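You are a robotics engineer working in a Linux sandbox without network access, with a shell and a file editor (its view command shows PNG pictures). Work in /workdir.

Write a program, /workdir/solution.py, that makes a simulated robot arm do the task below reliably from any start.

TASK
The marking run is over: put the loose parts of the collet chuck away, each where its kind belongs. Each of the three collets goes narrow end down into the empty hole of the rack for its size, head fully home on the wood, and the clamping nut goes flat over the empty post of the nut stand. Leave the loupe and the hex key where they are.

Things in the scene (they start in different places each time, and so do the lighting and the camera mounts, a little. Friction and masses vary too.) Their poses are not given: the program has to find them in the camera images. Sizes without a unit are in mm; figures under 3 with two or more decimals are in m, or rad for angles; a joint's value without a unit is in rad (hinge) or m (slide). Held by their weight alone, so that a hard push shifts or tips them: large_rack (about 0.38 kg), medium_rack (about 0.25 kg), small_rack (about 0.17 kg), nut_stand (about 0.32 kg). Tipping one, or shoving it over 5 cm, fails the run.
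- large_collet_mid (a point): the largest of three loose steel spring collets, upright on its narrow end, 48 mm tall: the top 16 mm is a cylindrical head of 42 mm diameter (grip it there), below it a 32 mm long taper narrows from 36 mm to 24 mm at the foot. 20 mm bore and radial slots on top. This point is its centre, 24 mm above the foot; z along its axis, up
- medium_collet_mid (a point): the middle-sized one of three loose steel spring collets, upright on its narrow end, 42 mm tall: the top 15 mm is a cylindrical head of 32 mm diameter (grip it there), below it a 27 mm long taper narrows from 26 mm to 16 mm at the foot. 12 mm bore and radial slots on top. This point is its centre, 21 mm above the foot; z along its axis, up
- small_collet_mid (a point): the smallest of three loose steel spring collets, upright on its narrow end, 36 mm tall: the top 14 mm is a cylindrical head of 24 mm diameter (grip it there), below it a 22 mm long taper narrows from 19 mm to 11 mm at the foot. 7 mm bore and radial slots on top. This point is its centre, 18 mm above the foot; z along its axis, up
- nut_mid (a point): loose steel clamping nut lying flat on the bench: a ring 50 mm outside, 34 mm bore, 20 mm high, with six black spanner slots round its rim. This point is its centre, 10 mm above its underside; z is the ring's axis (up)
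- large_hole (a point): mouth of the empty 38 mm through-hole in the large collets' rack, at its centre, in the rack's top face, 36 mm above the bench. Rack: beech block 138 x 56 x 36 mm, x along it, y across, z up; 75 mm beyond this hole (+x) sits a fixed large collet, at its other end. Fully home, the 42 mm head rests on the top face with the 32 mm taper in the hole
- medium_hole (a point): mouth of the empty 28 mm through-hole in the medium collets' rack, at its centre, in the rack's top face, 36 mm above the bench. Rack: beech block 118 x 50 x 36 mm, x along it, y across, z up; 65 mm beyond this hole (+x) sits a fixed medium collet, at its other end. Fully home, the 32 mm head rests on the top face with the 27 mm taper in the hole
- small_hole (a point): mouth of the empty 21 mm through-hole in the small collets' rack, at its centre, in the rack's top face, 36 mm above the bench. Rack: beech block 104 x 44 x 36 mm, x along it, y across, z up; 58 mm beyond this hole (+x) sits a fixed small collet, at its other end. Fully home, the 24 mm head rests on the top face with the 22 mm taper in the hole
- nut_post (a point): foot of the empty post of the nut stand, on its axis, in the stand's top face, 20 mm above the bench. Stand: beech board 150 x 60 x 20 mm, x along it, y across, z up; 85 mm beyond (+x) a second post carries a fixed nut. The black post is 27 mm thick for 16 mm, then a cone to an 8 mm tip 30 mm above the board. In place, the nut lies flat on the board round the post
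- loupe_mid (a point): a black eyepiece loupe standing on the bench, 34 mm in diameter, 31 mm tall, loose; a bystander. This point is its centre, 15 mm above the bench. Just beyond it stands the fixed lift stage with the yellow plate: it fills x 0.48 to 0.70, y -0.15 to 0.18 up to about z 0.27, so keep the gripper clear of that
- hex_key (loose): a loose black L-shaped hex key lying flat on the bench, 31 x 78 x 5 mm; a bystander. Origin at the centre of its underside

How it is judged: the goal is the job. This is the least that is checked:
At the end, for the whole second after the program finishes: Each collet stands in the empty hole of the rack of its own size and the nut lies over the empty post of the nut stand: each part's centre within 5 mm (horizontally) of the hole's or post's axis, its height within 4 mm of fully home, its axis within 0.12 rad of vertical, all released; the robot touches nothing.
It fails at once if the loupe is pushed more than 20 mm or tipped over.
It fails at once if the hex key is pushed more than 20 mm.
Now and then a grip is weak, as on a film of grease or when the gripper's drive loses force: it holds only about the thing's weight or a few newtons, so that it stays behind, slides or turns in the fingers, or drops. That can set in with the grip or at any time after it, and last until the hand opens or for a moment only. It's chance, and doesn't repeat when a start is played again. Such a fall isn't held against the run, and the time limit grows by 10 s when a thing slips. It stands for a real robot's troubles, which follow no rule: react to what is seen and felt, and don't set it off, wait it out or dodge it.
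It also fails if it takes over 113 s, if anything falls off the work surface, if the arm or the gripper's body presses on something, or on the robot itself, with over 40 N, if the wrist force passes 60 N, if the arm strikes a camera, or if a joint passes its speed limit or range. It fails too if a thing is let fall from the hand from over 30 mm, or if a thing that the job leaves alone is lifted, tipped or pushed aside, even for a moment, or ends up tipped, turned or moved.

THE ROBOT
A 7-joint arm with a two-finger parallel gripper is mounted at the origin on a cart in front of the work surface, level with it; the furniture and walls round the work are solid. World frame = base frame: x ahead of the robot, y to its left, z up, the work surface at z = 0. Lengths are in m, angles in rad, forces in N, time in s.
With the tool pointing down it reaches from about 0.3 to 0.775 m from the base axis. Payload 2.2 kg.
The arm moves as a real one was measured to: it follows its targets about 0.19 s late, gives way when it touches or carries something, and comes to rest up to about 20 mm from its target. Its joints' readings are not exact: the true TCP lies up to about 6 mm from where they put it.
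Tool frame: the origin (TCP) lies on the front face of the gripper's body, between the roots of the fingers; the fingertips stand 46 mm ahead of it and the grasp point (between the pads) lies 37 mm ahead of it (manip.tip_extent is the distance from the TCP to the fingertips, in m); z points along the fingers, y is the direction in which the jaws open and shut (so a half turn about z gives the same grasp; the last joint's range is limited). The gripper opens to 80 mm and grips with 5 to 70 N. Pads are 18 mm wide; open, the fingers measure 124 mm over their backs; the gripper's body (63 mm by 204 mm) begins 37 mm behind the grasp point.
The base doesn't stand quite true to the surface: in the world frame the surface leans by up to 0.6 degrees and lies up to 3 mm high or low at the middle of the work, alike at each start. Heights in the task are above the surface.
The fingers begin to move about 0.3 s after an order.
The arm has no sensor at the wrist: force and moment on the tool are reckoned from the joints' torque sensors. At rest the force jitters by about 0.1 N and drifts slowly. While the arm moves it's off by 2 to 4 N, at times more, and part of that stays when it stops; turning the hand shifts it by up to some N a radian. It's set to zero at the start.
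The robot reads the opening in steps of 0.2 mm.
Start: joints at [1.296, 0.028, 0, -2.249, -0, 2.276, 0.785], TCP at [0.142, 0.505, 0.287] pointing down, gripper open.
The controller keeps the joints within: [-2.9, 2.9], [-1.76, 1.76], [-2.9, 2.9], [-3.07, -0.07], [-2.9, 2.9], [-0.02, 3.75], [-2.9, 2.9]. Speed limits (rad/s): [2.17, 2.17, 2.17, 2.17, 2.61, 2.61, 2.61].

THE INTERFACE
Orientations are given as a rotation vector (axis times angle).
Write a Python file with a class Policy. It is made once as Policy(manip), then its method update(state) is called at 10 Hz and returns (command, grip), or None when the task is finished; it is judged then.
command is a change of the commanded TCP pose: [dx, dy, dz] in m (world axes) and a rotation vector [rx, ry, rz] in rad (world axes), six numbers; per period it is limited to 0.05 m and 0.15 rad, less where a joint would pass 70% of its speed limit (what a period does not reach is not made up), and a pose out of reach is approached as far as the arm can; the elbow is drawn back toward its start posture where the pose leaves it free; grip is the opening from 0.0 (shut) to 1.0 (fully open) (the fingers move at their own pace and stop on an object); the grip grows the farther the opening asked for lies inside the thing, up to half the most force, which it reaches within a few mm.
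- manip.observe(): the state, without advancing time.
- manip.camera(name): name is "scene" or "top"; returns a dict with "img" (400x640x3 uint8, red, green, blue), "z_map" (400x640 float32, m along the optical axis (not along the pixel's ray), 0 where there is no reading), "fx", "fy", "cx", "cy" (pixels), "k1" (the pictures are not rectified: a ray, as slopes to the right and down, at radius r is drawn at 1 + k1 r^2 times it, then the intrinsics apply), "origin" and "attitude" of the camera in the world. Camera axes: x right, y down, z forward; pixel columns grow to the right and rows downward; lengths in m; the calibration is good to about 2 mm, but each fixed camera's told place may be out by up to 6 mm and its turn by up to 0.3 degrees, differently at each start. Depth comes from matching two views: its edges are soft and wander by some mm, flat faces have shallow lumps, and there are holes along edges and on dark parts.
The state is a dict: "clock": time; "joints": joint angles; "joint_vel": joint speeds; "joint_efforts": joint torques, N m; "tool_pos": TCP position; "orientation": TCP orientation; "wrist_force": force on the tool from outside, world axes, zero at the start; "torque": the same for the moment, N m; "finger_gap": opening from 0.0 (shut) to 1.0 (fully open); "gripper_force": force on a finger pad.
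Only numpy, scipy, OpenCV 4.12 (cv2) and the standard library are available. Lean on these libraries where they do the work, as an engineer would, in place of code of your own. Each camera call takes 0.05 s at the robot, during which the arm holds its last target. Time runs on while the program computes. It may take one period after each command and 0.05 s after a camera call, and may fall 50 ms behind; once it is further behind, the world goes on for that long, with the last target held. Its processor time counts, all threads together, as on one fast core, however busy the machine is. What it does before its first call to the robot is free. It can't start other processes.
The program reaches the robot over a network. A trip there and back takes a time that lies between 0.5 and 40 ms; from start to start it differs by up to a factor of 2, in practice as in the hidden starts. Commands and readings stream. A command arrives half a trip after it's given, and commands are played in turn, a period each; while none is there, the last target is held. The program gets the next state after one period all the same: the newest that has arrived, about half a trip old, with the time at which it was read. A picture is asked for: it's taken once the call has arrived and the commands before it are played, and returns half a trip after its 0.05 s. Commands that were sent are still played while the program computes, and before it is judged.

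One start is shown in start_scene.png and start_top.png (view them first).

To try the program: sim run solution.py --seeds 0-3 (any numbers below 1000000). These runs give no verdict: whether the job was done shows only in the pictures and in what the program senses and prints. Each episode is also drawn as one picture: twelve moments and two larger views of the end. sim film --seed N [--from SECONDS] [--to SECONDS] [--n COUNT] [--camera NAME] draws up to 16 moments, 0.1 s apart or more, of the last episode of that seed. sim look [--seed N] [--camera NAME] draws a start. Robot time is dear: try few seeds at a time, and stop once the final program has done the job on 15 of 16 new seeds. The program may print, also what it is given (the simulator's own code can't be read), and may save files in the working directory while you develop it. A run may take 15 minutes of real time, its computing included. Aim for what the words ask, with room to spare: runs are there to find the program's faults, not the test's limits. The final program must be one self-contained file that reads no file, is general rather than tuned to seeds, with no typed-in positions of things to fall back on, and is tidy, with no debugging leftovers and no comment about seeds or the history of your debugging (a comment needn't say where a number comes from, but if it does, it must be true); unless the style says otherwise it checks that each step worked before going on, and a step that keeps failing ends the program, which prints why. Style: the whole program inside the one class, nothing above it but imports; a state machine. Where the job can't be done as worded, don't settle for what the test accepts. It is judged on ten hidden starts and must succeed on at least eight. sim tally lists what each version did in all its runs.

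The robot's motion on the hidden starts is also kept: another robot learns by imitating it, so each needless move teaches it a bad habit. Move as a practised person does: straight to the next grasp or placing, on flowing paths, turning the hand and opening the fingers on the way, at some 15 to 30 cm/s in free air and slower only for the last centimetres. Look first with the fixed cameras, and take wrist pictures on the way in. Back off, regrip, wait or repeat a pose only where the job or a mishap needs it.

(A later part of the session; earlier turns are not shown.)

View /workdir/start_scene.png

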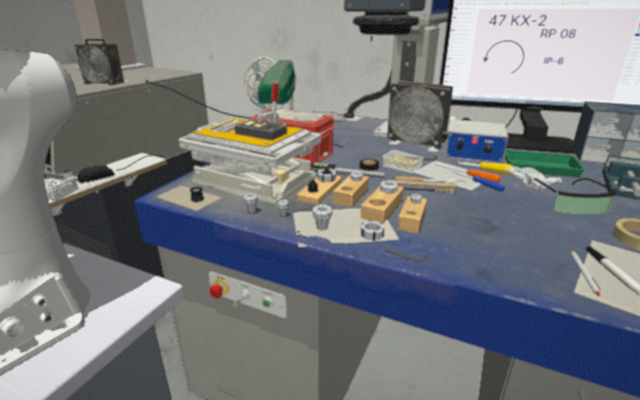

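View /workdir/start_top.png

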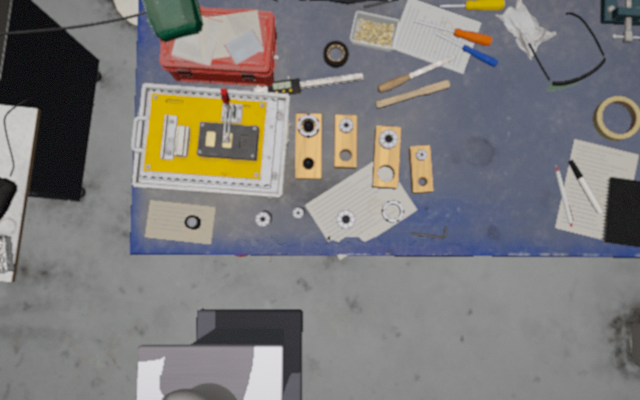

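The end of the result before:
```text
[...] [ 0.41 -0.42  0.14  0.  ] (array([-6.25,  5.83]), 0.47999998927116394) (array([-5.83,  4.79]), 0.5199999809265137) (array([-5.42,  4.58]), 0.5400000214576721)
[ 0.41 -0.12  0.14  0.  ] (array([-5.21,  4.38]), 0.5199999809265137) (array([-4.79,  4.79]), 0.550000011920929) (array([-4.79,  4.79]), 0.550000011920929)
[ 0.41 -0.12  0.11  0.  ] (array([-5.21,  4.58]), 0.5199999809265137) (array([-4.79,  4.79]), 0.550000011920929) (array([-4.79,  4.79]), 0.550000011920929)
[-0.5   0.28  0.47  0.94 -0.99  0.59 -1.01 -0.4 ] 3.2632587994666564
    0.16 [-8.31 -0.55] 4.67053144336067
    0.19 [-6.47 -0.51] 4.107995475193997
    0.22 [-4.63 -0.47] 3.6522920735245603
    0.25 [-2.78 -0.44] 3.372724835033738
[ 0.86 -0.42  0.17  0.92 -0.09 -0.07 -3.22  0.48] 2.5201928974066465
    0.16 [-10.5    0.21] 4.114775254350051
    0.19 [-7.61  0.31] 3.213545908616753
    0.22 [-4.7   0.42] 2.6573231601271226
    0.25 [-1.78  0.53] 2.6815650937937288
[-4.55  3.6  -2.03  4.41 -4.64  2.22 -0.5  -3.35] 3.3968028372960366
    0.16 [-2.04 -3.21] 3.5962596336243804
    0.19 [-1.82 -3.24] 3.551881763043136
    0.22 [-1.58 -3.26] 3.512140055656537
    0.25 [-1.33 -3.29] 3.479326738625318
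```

```bash
cd /workdir; cat > solution.py <<'E'
import itertools
from types import SimpleNamespace

import cv2
import numpy as np
from scipy import ndimage
from scipy.spatial.transform import Rotation


class Policy:
    """Puts three collets and a clamping nut away in their racks.

    The top camera finds the parts and their seats. It also sees the dark cap on the wrist, which
    lies on the tool's axis; that ties the camera's frame to the arm's. Plans are made in the
    camera's frame, as poses (x, y, z of the grasp point, yaw, lean about the jaw axis).

    States: survey -> reach -> close -> carry -> release -> reach ... -> withdraw -> survey.
    A part that is lost or won't go in leads through withdraw to a new survey.
    """

    # Parts and their racks. "seat" is the radius of the hole or post, "pitch" the distance to the
    # fixed twin, "hold" the height of the grasp point above the part's underside.
    KINDS = {
        "large collet": dict(radius=.021, bore=.010, height=.048, taper=.032, neck=.018, foot=.012,
                             hold=.044, block=(.138, .056, .036), seat=.019, pitch=.075),
        "medium collet": dict(radius=.016, bore=.006, height=.042, taper=.027, neck=.013, foot=.008,
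                              hold=.039, block=(.118, .050, .036), seat=.014, pitch=.065),
        "small collet": dict(radius=.012, bore=.0035, height=.036, taper=.022, neck=.0095, foot=.0055,
                             hold=.034, block=(.104, .044, .036), seat=.0105, pitch=.058),
        "nut": dict(radius=.025, bore=.017, height=.020, taper=0., neck=.025, foot=.025,
                    hold=.015, block=(.150, .060, .020), seat=.0135, pitch=.085),
    }
    STAGE = np.array([[.48, -.15, 0.], [.70, .18, .27]])  # corners of the keep-out box

    # The hand.
    GRASP_AHEAD = .037
    CAP_BEHIND = .246
    CAP_RADIUS = .0335
    JAW_SPAN = .080
    JAW_ROOM = .020
    SQUEEZE = .008

    # Motion.
    PERIOD = .1
    LAG = .22
    SPEED = .28
    TURN_RATE = 1.1
    CLEAR_HEIGHT = .072  # what hangs lowest crosses the racks at this height
    MIN_RADIUS = .34
    LOOKOUT = np.array([.34, .10, .17])  # from here the arm hides none of the work
    MAX_TRIES = 4

    # The map of the bench within reach: its corner, cell size and number of cells.
    MAP_CORNER = np.array([.30, -.72])
    CELL = .002
    MAP_SHAPE = (250, 460)

    def __init__(self, manip):
        cv2.setNumThreads(1)
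        self.manip = manip
        self.parts = [SimpleNamespace(name=name, home=None, spot=None, tries=0, **kind)
                      for name, kind in self.KINDS.items()]
        self.todo = []
        self.part = None
        self.offset = np.zeros(3)  # camera's frame less the arm's
        self.sighted = False
        self.pose = None
        self.grip = 1.
        self.state = self.survey
        self.since = 0.

    def update(self, state):
        self.sense(state)
        self.state()
        if self.state is None:
            return None
        return self.servo(), self.grip

    # ------------------------------------------------------------------ states

    def enter(self, state):
        self.state, self.since = state, self.clock

    def finish(self, message):
        print(message)
        self.state = None

    def survey(self):
        """Look at the bench: see what is home, and find everything that is not."""
        view = self.look(3)
        self.map_bench(view)
        if self.parts[0].home is None and not self.find_racks(view):
            return self.finish("Stopped: the four racks were not all found.")
        self.todo = [part for part in self.parts if not self.is_home(view, part)]
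        if not self.todo:
            return self.finish("Done: all four parts are seen in their places.")
        for part in self.todo:
            self.find_seat(view, part)
            part.spot = self.find_part(view, part)
        missing = [part.name for part in self.todo if part.spot is None]
        if missing and self.part and np.linalg.norm(self.pose[:3] - self.LOOKOUT) > .01:
            return self.start_withdraw(self.LOOKOUT)
        spent = [part.name for part in self.todo if part.tries >= self.MAX_TRIES]
        self.todo = [part for part in self.todo if part.name not in missing + spent]
        if not self.todo:
            return self.finish(f"Stopped: not found in a pose that can be picked: {missing}; "
                               f"failed {self.MAX_TRIES} times: {spent}.")
        self.start_reach()

    def reach(self):
        """Bring the open fingers round the part."""
        if self.pressing():
            return self.mishap("the fingers met something on the way down")
        if self.follow() and self.settled(.002):
            self.grip = (2 * self.part.radius - self.SQUEEZE) / self.JAW_SPAN
            self.enter(self.close)

    def close(self):
        """Wait until the fingers stand on something of the part's width."""
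        if self.holding() and abs(self.gap - self.last_gap) < .0005:
            self.start_carry()
        elif self.clock - self.since > 1.5:
            self.mishap("the fingers did not get hold of it")

    def carry(self):
        """Take the part to its seat and lower it until it is felt to rest."""
        if not self.holding():
            return self.mishap("it slipped from the fingers")
        short = self.actual[2] - self.place[2]
        if self.pressing() and short > .014:
            return self.start_retry()
        if self.pressing() or self.follow() and (short < .0005 or self.settled(0.)):
            self.grip = (2 * self.part.radius + .6 * self.JAW_ROOM) / self.JAW_SPAN
            self.enter(self.release)

    def release(self):
        """Wait until the fingers are clear of the part, then go on."""
        if self.gap > 2 * self.part.radius + .006:
            self.todo = [part for part in self.todo if part is not self.part]
            if self.todo:
                self.start_reach()
            else:
                nearest = min(part.home[0] for part in self.parts)
                self.start_withdraw([nearest - .13, self.pose[1], .12])
        elif self.clock - self.since > 3:
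            self.finish("Stopped: the fingers do not open.")

    def withdraw(self):
        """Move out of the top camera's way."""
        if self.follow():
            self.enter(self.survey)

    # ------------------------------------------------------------------ transitions

    def start_reach(self):
        part = self.part = self.next_part()
        part.tries += 1
        pick, self.place = self.choose_poses(part)
        self.opening = (2 * part.radius + self.JAW_ROOM) / self.JAW_SPAN
        tips = self.manip.tip_extent - self.GRASP_AHEAD
        self.plan(pick, self.CLEAR_HEIGHT + tips, entry=.020)
        self.enter(self.reach)
        self.follow()

    def start_carry(self):
        self.opening = self.grip
        entry = (self.part.taper or .022) + .006
        self.plan(self.place - [0, 0, .002, 0, 0], self.CLEAR_HEIGHT + self.part.hold, entry)
        self.enter(self.carry)
        self.follow()

    def start_retry(self):
        """The part stands on the rim of its seat: lift it and come down a little to one side."""
        self.part.tries += 1
        print(f"{self.part.name}: it does not go in")
        if self.part.tries > self.MAX_TRIES + 1:
            return self.finish(f"Stopped: the {self.part.name} keeps missing its seat.")
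        angle = self.place[3] + self.part.tries * np.pi / 2
        self.place[:2] = self.part.home[:2] + .005 * np.array([np.cos(angle), np.sin(angle)])
        self.start_carry()

    def start_withdraw(self, point):
        self.opening = self.grip
        self.plan(np.r_[point, self.pose[3], 0], self.CLEAR_HEIGHT + .015)
        self.enter(self.withdraw)
        self.follow()

    def mishap(self, what):
        print(f"{self.part.name}: {what}")
        self.grip = (2 * self.part.radius + self.JAW_ROOM) / self.JAW_SPAN
        self.start_withdraw(self.LOOKOUT)

    # ------------------------------------------------------------------ sensing and control

    def sense(self, state):
        self.clock = state["clock"]
        self.turn = Rotation.from_rotvec(state["orientation"])
        self.reading = state["tool_pos"] + self.turn.apply([0, 0, self.GRASP_AHEAD])
        self.actual = self.reading + self.offset
        self.pad_force = state["gripper_force"]
        self.lift_force = state["wrist_force"][2]
        if self.pose is None:
            ahead = self.turn.apply([1, 0, 0])
            self.pose = np.r_[self.reading, np.arctan2(ahead[1], ahead[0]), 0]
            self.sent = np.array(state["tool_pos"]), self.turn
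            self.history = [np.r_[self.clock, self.pose]]
            self.trim, self.lead = np.zeros(6), np.zeros(3)
            self.gap = self.free_force = 0.
        self.last_gap, self.gap = self.gap, state["finger_gap"] * self.JAW_SPAN
        past = np.array(self.history[-12:]).T
        due = np.array([np.interp(self.clock - self.LAG, past[0], row) for row in past[1:]])
        self.error = np.r_[due[:3] - self.reading, (self.attitude(due) * self.turn.inv()).as_rotvec()]

    def servo(self):
        """The command that brings the arm, despite its friction and sag, to the planned pose."""
        wanted = self.pose - np.r_[self.offset, 0, 0]
        step = wanted - self.history[-1][1:]
        if self.clock > self.history[-1][0]:
            self.history.append(np.r_[self.clock, self.history[-1][1:]])
        self.history.append(np.r_[self.clock + self.PERIOD, wanted])
        if self.state not in (self.survey, self.release) and self.pad_force * (self.state == self.close) < 1:
            gain = np.repeat([.25, .12], 3) / (1 + np.linalg.norm(step[:3]) / .02)
            limit = np.repeat([.025, .06], 3)
            self.trim = np.clip(self.trim + gain * self.error, -limit, limit)
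        self.lead += step[:3]
        self.lead *= .003 / max(np.linalg.norm(self.lead), .003)
        turn = Rotation.from_rotvec(self.trim[3:]) * self.attitude(wanted)
        point = (wanted[:3] + self.trim[:3] + self.lead + .4 * self.error[:3].clip(-.005, .005)
                 - turn.apply([0, 0, self.GRASP_AHEAD]))
        shift, twist = point - self.sent[0], (turn * self.sent[1].inv()).as_rotvec()
        shift *= .049 / max(np.linalg.norm(shift), .049)
        twist *= .149 / max(np.linalg.norm(twist), .149)
        self.sent = self.sent[0] + shift, Rotation.from_rotvec(twist) * self.sent[1]
        return np.r_[shift, twist]

    @staticmethod
    def attitude(pose):
        angles = np.stack([pose[..., 3], pose[..., 4], np.full_like(pose[..., 3], np.pi)], -1)
        return Rotation.from_euler("ZYX", angles)

    def follow(self):
        """Take one step along the path; true at its end."""
        if not self.path:
            return True
        left = np.linalg.norm(self.actual[:2] - self.goal[:2])
        if self.sightings and left < self.sightings[0]:
            self.sightings.pop(0)
            self.sight_wrist()
        if self.pose[2] > self.CLEAR_HEIGHT:
            self.grip = self.opening
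        if len(self.path) == self.entry_steps and not self.settled(.0025, axes=2):
            return False
        if len(self.path) > self.entry_steps:
            self.free_force += .4 * (self.lift_force - self.free_force)
        self.pose, self.stepped = self.path.pop(0), self.clock
        return False

    def settled(self, tolerance, axes=3):
        """Whether the hand is at the planned pose, or has had a fair time to get there."""
        return (np.linalg.norm((self.pose - self.actual)[:axes]) < tolerance
                or self.clock - self.stepped > .8)

    def pressing(self):
        return len(self.path) <= self.entry_steps and self.lift_force - self.free_force > 5

    def holding(self):
        return self.pad_force > 0 and abs(self.gap - 2 * self.part.radius) < .003

    def sight_wrist(self):
        """Compare where the camera sees the wrist's cap with where the joints put it."""
        view = self.look(1)
        state = self.manip.observe()
        cap = state["tool_pos"] - Rotation.from_rotvec(state["orientation"]).apply([0, 0, self.CAP_BEHIND])
        # The cap is domed and hides its own far rim, so only the near rim is used.
        seen, share = self.find_disc(view, view.img[..., 2], cap + self.offset, self.CAP_RADIUS,
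                                     .008 if self.sighted else .024, arc=2.1)
        if share > .9:
            self.offset, self.sighted = seen - cap, True

    # ------------------------------------------------------------------ planning

    def next_part(self):
        """The first part of the shortest round."""
        def travel(order):
            starts = [self.pose] + [part.home for part in order]
            return sum(np.linalg.norm(part.spot[:2] - start[:2]) for part, start in zip(order, starts))
        return min(itertools.permutations(self.todo), key=travel)[0]

    def choose_poses(self, part):
        """The picking and placing poses that leave the hand room and turn it least."""
        yaws = np.radians(np.arange(-30, 121, 7.5))
        options = []
        for base in (part.spot, part.home):
            poses = np.array([[*base[:2], base[2] + part.hold, yaw, 0] for yaw in yaws])
            apart = np.linalg.norm(self.obstacles[:, :2] - base[:2], axis=1)
            others = self.obstacles[(apart > part.radius + .012) & (apart < .16)
                                    & (self.obstacles[:, 2] > base[2] + .008)]
            body, fingers = self.room(poses, others, part.radius + self.JAW_ROOM / 2)
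            options.append((poses, 200 * (.022 - body).clip(0) + 200 * (.008 - fingers).clip(0)))
        (picks, pick_cost), (places, place_cost) = options
        cost = ((pick_cost + (yaws - self.pose[3]) ** 2 * self.sighted)[:, None] + (yaws[:, None] - yaws) ** 2
                + place_cost + .02 * (yaws - self.pose[3]) ** 2)
        i, j = np.unravel_index(cost.argmin(), cost.shape)
        return picks[i], places[j]

    def room(self, poses, columns, half_gap=0.):
        """For each pose, the least distance of the hand's body and of its fingers from the
        columns, which stand on the bench and are given by their tops."""
        turns = self.attitude(poses).as_matrix()
        result = []
        for behind, half in ((.070, [.032, .102, .033]), (.014, [.011, half_gap + .018, .023])):
            centres = poses[:, :3] - behind * turns[:, :, 2]
            apart = columns - centres[:, None]
            apart[..., 2] = np.minimum(apart[..., 2], 0)
            outside = abs(apart @ turns) - half
            distance = np.linalg.norm(outside.clip(0), axis=-1) + np.minimum(outside.max(-1), 0)
            result.append(distance.min(1, initial=1.))
        return result

    def plan(self, goal, cruise, entry=None):
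        """Plan one flowing move: up, across, round the stage if need be, and down. The last
        `entry` metres are straight down and slow."""
        start = self.pose
        up, over = (np.r_[pose[:2], max(pose[2], cruise), pose[3:]] for pose in (start, goal))
        descent = []
        if entry:
            over[2] = max(over[2], goal[2] + entry + .03)
            descent = [(goal + [0, 0, entry, 0, 0], .10), (goal, .05)]
        best = -np.inf
        for swing, share in itertools.product((0, .02, .04, .06), (.5, .25, .75)):
            middle = (up + over) / 2 - [swing, swing / 2, 0, 0, 0]
            middle[3] = up[3] + share * (over[3] - up[3])
            middle[2] += .06 * np.linalg.norm(over[:2] - up[:2])
            path = self.flow(start, [(up, .16), (middle, self.SPEED), (over, self.SPEED)] + descent)
            room = self.room(path[::-2], self.tall)[0]
            if room.min() > best + .001:
                best, self.path = room.min(), list(path)
            if best > min(.02, room[0] - .003, room[-1] - .003):
                break
        self.goal, self.stepped = goal, self.clock
        self.entry_steps, self.sightings = -1, []
        if entry:
            self.entry_steps = int(np.argmax([pose[2] > goal[2] + entry for pose in self.path[::-1]]))
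            self.sightings = [.02] if self.sighted else [.15, .02]

    def flow(self, start, legs):
        """Poses, one a period, along straight legs (end, speed) whose corners are blended."""
        knots, times = [start], [0.]
        for end, speed in legs:
            change = end - knots[-1]
            knots.append(end)
            times.append(times[-1] + max(np.linalg.norm(change[:3]) / speed,
                                         np.linalg.norm(change[3:]) / self.TURN_RATE, 1e-6))
        window = np.hanning(9)[1:-1]
        ticks = np.arange(-2, times[-1] / self.PERIOD + 4) * self.PERIOD
        path = np.array([np.interp(ticks, times, row) for row in np.transpose(knots)]).T
        path[:, :2] *= np.maximum(self.MIN_RADIUS / np.linalg.norm(path[:, :2], axis=1, keepdims=True), 1)
        return ndimage.convolve1d(path, window / window.sum(), axis=0, mode="nearest")

    # ------------------------------------------------------------------ vision

    def look(self, count):
        """The mean of some pictures from the top camera."""
        shots = [self.manip.camera("top") for _ in range(count)]
        view = SimpleNamespace(**shots[0])
        view.turn = Rotation.from_rotvec(view.attitude).as_matrix()
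        view.img = np.mean([shot["img"] for shot in shots], axis=0, dtype=np.float32)
        depths = np.array([shot["z_map"] for shot in shots])
        view.z_map = depths.sum(0) / np.maximum((depths > 0).sum(0), 1)
        return view

    @staticmethod
    def sample(view, image, points):
        """The image's values where the world points are drawn."""
        local = (points - view.origin) @ view.turn
        slope = local[..., :2] / local[..., 2:]
        slope *= 1 + view.k1 * (slope ** 2).sum(-1, keepdims=True)
        pixels = [slope[..., 1] * view.fy + view.cy, slope[..., 0] * view.fx + view.cx]
        return ndimage.map_coordinates(image, pixels, order=1, mode="nearest")

    def map_bench(self, view):
        """Give the view maps of the height above the bench and of wood, and note the obstacles."""
        rows, cols = view.z_map.shape
        pixels = np.mgrid[:cols, :rows].T.reshape(-1, 1, 2).astype(np.float32)
        lens = np.array([[view.fx, 0, view.cx], [0, view.fy, view.cy], [0, 0, 1]])
        slopes = cv2.undistortPoints(pixels, lens, np.array([view.k1, 0, 0, 0])).reshape(rows, cols, 2)
        rays = np.dstack([slopes, np.ones((rows, cols))]) @ view.turn.T
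        x, y, z = np.moveaxis(view.origin + rays * view.z_map[..., None], -1, 0)
        cells = self.MAP_CORNER + self.CELL * np.moveaxis(np.indices(self.MAP_SHAPE), 0, -1)
        low, high = cells[0, 0], cells[-1, -1]
        valid = (view.z_map > 0) & (x > low[0]) & (x < high[0]) & (y > low[1]) & (y < high[1])

        flat = np.dstack([x, y, np.ones_like(z), z])[valid & (abs(z) < .03)][::7]
        plane = np.array([0, 0, np.median(flat[:, 3])])
        for band in (.010, .006, .005):
            near = flat[abs(flat[:, 3] - flat[:, :3] @ plane) < band]
            plane = np.linalg.lstsq(near[:, :3], near[:, 3], rcond=None)[0]
        height = z - plane[0] * x - plane[1] * y - plane[2]
        height = (cv2.GaussianBlur(height * (valid & (height > -.015)), (0, 0), 1)
                  / cv2.GaussianBlur(valid.astype(float), (0, 0), 1).clip(.2))

        points = np.dstack([cells, np.full(self.MAP_SHAPE, .035)])
        view.height = height
        view.warmth = (view.img @ np.float32([1, 0, -1.3]) + 30).clip(0)
        view.relief = self.sample(view, height, points).astype(np.float32)
        view.wood = self.sample(view, view.warmth, points)

        columns = np.dstack([x, y, height])[::3, ::3].reshape(-1, 3)
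        (x0, y0, _), (x1, y1, top) = self.STAGE
        walls = np.r_[np.linspace([x0, y0, top], [x1, y0, top], 23), np.linspace([x0, y0, top], [x0, y1, top], 34)]
        if self.part is None:  # later on the arm itself is in the picture
            beside = (columns[:, 2] > .08) & (columns[:, 0] < x1) & (columns[:, 1] < y0)
            self.tall = np.r_[walls, columns[beside]]
        self.obstacles = np.r_[self.tall, columns[(columns[:, 2] > .008) & (columns[:, 2] < .08)]]

    def stencil(self, half_x, half_y, angle=0.):
        """A patch of map cells, as coordinates along and across a direction."""
        x, y = np.meshgrid(*(self.CELL * np.arange(-n, n + 1) for n in
                             (round(half_x / self.CELL), round(half_y / self.CELL))), indexing="ij")
        return x * np.cos(angle) + y * np.sin(angle), y * np.cos(angle) - x * np.sin(angle)

    @staticmethod
    def match(image, model, blur):
        """How much of the model's contrast is found round each cell: 1 for a perfect fit."""
        model = cv2.GaussianBlur(model.astype(np.float32), (0, 0), blur)
        model -= model.mean()
        size = model.shape[::-1]
        spread = cv2.blur(image ** 2, size) - cv2.blur(image, size) ** 2
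        return 2 * cv2.filter2D(image, -1, model / model.size) / (spread + model.var())

    def find_disc(self, view, image, guess, radius, reach, arc=np.pi):
        """The centre of a level disc, darker than its surround, within reach of the guess, and
        the share of its rim that shows. `arc` limits the rim to either side of its nearest point."""
        toward = view.origin - guess
        angles = np.arctan2(toward[1], toward[0]) + arc * (np.arange(36) - 17.5) / 18
        spokes = np.c_[np.cos(angles), np.sin(angles), np.zeros(36)]
        grid = np.c_[np.mgrid[-1:1:13j, -1:1:13j].reshape(2, -1).T, np.zeros(169)]
        centre = guess
        for span in (reach, reach / 4, reach / 16):
            trials, width = centre + span * grid, max(.002, span / 6)
            outer, inner = (self.sample(view, image, trials[:, None] + spokes * r)
                            for r in (radius + width, radius - width))
            contrast = (outer - inner) / (outer + inner + 1).mean()
            best = (contrast / np.sqrt(abs(contrast) + .02)).mean(1).argmax()
            centre = trials[best]
        return centre, (contrast[best] > .02).mean()

    def find_racks(self, view):
        """Find each rack by the shape of its wooden top; true if all four are there."""
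        raised = (view.relief > .006) & (view.relief < .07)
        wood = view.wood * raised
        wood = (wood / np.median(wood[wood > 50])).clip(0, 1)
        for part in sorted(self.parts, key=lambda part: -part.block[0]):
            length, width, top = part.block
            fits = []
            for angle in np.radians(np.arange(-20, 21, 4)):
                along, across = self.stencil(length / 2 + .016, width / 2 + .032, angle)
                inside = np.maximum(abs(along) - length / 2, abs(across) - width / 2)
                face = ((inside < 0) & (np.hypot(along + part.pitch / 2, across) > part.seat)
                        & (np.hypot(along - part.pitch / 2, across) > part.radius))
                rest = (inside < .006) & ~face
                score = cv2.filter2D(wood, -1, np.float32(face / face.sum() - rest / rest.sum()))
                fits.append((score.max(), np.unravel_index(score.argmax(), score.shape), angle))
            score, cell, angle = max(fits)
            part.score = score
            if score < .5:
                return False
            centre = np.r_[self.MAP_CORNER + self.CELL * np.array(cell), top]
            part.to_twin = part.pitch * np.array([np.cos(angle), np.sin(angle), 0])
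            part.home = centre - part.to_twin / 2
            outline = ((float(cell[1]), float(cell[0])), (width / self.CELL, length / self.CELL), -np.degrees(angle))
            cv2.fillConvexPoly(wood, np.int32(cv2.boxPoints(outline).round()), 0)
        return True

    def find_seat(self, view, part):
        """Refine the place of the empty hole or post."""
        rise, arc = (0, 2.1) if part.taper else (.008, np.pi)
        centre, share = self.find_disc(view, view.warmth, part.home + [0, 0, rise], part.seat, .010, arc)
        if share > .9:
            part.home = centre - [0, 0, rise]

    def is_home(self, view, part):
        """Whether the part's seat shows the same relief as the fixed twin's."""
        along, across = self.stencil(part.radius, part.radius)
        ring = abs(np.hypot(along, across) - (part.bore + part.radius) / 2) < .003
        top = np.c_[along[ring], across[ring], np.full(ring.sum(), part.height - part.taper)] + part.home
        own, twin = (self.sample(view, view.height, points).mean() for points in (top, top + part.to_twin))
        part.rel = own - twin
        return abs(own - twin) < .006

    def find_part(self, view, part):
        """The centre of the loose part's underside, or None."""
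        reach = part.radius + .014
        apart = np.hypot(*self.stencil(reach, reach))
        solid = (apart < part.radius) & (apart >= (0 if part.taper else part.bore))
        score = self.match(view.relief, .92 * part.height * solid, 2.3)
        part.cands = []
        for _ in range(4):
            cell = np.unravel_index(score.argmax(), score.shape)
            guess = np.r_[self.MAP_CORNER + self.CELL * np.array(cell), part.height]
            centre, share = self.find_disc(view, view.img[..., 2], guess, part.bore, .007)
            part.cands.append((round(float(score[cell]), 2), round(float(share), 2)))
            if score[cell] > .7 and share > .9:
                return centre - [0, 0, part.height]
            cv2.circle(score, (int(cell[1]), int(cell[0])), 10, 0, -1)
        return None
E
cat > off.py <<'E'
import pickle,time,sys,glob,numpy as np,per,io,contextlib
from solution import Policy
np.set_printoptions(precision=1,suppress=True,linewidth=200)
class M:
    tip_extent=.0462
    def __init__(s,d): s.d=d;s.i=0
    def camera(s,n): s.i+=1;return s.d[n][(s.i-1)%len(s.d[n])]
for f in sys.argv[1:] or sorted(glob.glob('data/s?.pkl')):
    d=pickle.load(open(f,'rb'));p=Policy(M(d));t=time.process_time();p.update(d['st']);print(f,time.process_time()-t,p.part.name,p.goal*1e3,p.place*1e3,len(p.path))
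    q=per.Per();v=q.view(d['top'][:3]);q.relief(v)
    for a in p.parts:
        x,r=q.fit_block(v,q.KINDS[a.name],np.r_[(a.home+a.to_twin/2)[:2],np.arctan2(a.to_twin[1],a.to_twin[0])])
        h=x[:2]-a.pitch/2*np.r_[np.cos(x[2]),np.sin(x[2])]
        print('  ',a.name,'%.2f rel %.1f'%(a.score,a.rel*1e3),a.home*1e3,(a.home[:2]-h)*1e3,a.spot*1e3,a.cands)
E
OMP_NUM_THREADS=1 python3 off.py
```

```text
data/s0.pkl 0.405976794 medium collet [ 429.6 -111.1   39.     0.     0. ] [ 575.  -222.5   75.  1439.9    0. ] 38
   large collet 0.70 rel -30.1 [ 571.3 -295.4   36. ] [-0.1 -0.1] [ 454.5 -288.1    0. ] [(0.98, 1.0)]
   medium collet 0.69 rel -27.9 [ 575.  -222.5   36. ] [0.4 0.6] [ 429.6 -111.1    0. ] [(0.96, 1.0)]
   small collet 0.64 rel -19.6 [ 535.4 -475.    36. ] [-0.8  0.7] [ 448.1 -397.6    0. ] [(0.98, 1.0)]
Traceback (most recent call last):
  File "/workdir/off.py", line 14, in <module>
    print('  ',a.name,'%.2f rel %.1f'%(a.score,a.rel*1e3),a.home*1e3,(a.home[:2]-h)*1e3,a.spot*1e3,a.cands)
                                                                                        ~~~~~~^~~~
TypeError: unsupported operand type(s) for *: 'NoneType' and 'float'
```

```bash
cd /workdir; sed -i 's/a.spot\*1e3/None if a.spot is None else a.spot*1e3/' off.py; OMP_NUM_THREADS=1 python3 off.py
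```

```text
data/s0.pkl 0.36516539800000003 medium collet [ 429.6 -111.1   39.     0.     0. ] [ 575.  -222.5   75.  1439.9    0. ] 38
   large collet 0.70 rel -30.1 [ 571.3 -295.4   36. ] [-0.1 -0.1] [ 454.5 -288.1    0. ] [(0.98, 1.0)]
   medium collet 0.69 rel -27.9 [ 575.  -222.5   36. ] [0.4 0.6] [ 429.6 -111.1    0. ] [(0.96, 1.0)]
   small collet 0.64 rel -19.6 [ 535.4 -475.    36. ] [-0.8  0.7] [ 448.1 -397.6    0. ] [(0.98, 1.0)]
Traceback (most recent call last):
  File "/workdir/off.py", line 14, in <module>
    print('  ',a.name,'%.2f rel %.1f'%(a.score,a.rel*1e3),a.home*1e3,(a.home[:2]-h)*1e3,None if a.spot is None else a.spot*1e3,a.cands)
                                                                                                                               ^^^^^^^
AttributeError: 'types.SimpleNamespace' object has no attribute 'cands'
```

```bash
cd /workdir; sed -i 's/a.cands)/getattr(a,"cands",0))/' off.py; OMP_NUM_THREADS=1 python3 off.py
```

```text
data/s0.pkl 0.385270863 medium collet [ 429.6 -111.1   39.     0.     0. ] [ 575.  -222.5   75.  1439.9    0. ] 38
   large collet 0.70 rel -30.1 [ 571.3 -295.4   36. ] [-0.1 -0.1] [ 454.5 -288.1    0. ] [(0.98, 1.0)]
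   medium collet 0.69 rel -27.9 [ 575.  -222.5   36. ] [0.4 0.6] [ 429.6 -111.1    0. ] [(0.96, 1.0)]
   small collet 0.64 rel -19.6 [ 535.4 -475.    36. ] [-0.8  0.7] [ 448.1 -397.6    0. ] [(0.98, 1.0)]
   nut 0.72 rel -5.9 [ 533.6 -377.    20. ] [-1.5  3.2] None 0
data/s1.pkl 0.389858032 medium collet [ 420.5 -109.    39.     0.     0. ] [ 536.5 -384.9   75.     0.     0. ] 37
   large collet 0.70 rel -28.8 [ 556.9 -208.4   36. ] [ 0.7 -0.1] [ 436.8 -397.     0. ] [(0.98, 1.0)]
   medium collet 0.72 rel -22.9 [ 536.5 -384.9   36. ] [-1.   0.8] [ 420.5 -109.     0. ] [(0.97, 1.0)]
   small collet 0.66 rel -21.7 [ 552.2 -296.5   36. ] [0.4 0. ] [ 434.1 -298.     0. ] [(0.95, 1.0)]
   nut 0.70 rel -12.0 [ 501.9 -459.4   20. ] [-0.2  0.8] [ 432.8 -186.2    0. ] [(0.84, 1.0)]
data/s2.pkl 0.3861732819999999 nut [ 431.1 -115.4   15.     0.     0. ] [ 550.6 -221.8   35.  1439.9    0. ] 39
   large collet 0.69 rel -31.6 [ 565.3 -296.9   36. ] [ 0.5 -0.3] [ 441.3 -293.9    0. ] [(0.98, 1.0)]
   medium collet 0.68 rel -29.0 [ 535.1 -381.5   36. ] [-1.4  1.3] [ 437.8 -384.4    0. ] [(0.99, 1.0)]
   small collet 0.60 rel -24.2 [ 528.1 -468.2   36. ] [-0.1  0.3] [ 453.2 -196.4    0. ] [(0.96, 1.0)]
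   nut 0.69 rel -11.4 [ 550.6 -221.8   20. ] [-0.4 -1.1] [ 431.1 -115.4    0. ] [(0.9, 1.0)]
data/s3.pkl 0.35704901300000014 large collet [ 429.3 -119.7   44.     0.     0. ] [ 538.5 -310.3   80.     0.     0. ] 38
   large collet 0.73 rel -27.5 [ 538.5 -310.3   36. ] [-1.3 -0.8] [ 429.3 -119.7    0. ] [(0.98, 1.0)]
   medium collet 0.72 rel -25.1 [ 549.  -394.8   36. ] [-1.4  1.5] [ 431.9 -214.6    0. ] [(0.98, 1.0)]
   small collet 0.64 rel -22.4 [ 523.2 -476.1   36. ] [-0.7  1.3] [ 437.6 -410.6    0. ] [(0.97, 1.0)]
   nut 0.69 rel -7.5 [ 539.  -230.5   20. ] [-0.1 -0.6] [ 436.6 -299.     0. ] [(0.87, 1.0)]
data/s4.pkl 0.3580741110000001 nut [ 419.1 -106.    15.  -130.9    0. ] [ 547.4 -302.3   35.  -261.8    0. ] 39
   large collet 0.72 rel -25.7 [ 571.9 -213.8   36. ] [ 0.2 -0.1] [ 436.6 -212.1    0. ] [(0.98, 1.0)]
   medium collet 0.68 rel -20.3 [ 547. -383.   36.] [-1.3  1.1] [ 434.2 -389.2    0. ] [(0.98, 1.0)]
   small collet 0.67 rel -27.2 [ 514.7 -465.7   36. ] [-1.   1.1] [ 431.1 -286.8    0. ] [(0.96, 1.0)]
   nut 0.69 rel -9.0 [ 547.4 -302.3   20. ] [-0.4 -1.1] [ 419.1 -106.     0. ] [(0.77, 1.0)]
data/s5.pkl 0.3722831270000002 small collet [ 428.4 -120.6   34.     0.     0. ] [ 579.6 -212.8   70.  1439.9    0. ] 38
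   large collet 0.64 rel -30.3 [ 512.  -463.6   36. ] [-1.   1.2] [ 428.4 -290.5    0. ] [(0.98, 1.0)]
   medium collet 0.65 rel -27.7 [ 541.4 -300.5   36. ] [-0.2 -0. ] [ 443.9 -406.6    0. ] [(0.96, 1.0)]
   small collet 0.73 rel -21.4 [ 579.6 -212.8   36. ] [ 0.2 -0.2] [ 428.4 -120.6    0. ] [(0.98, 1.0)]
   nut 0.69 rel -9.8 [ 510.2 -383.6   20. ] [-0.3  0.8] [ 447.1 -215.7    0. ] [(0.84, 1.0)]
```

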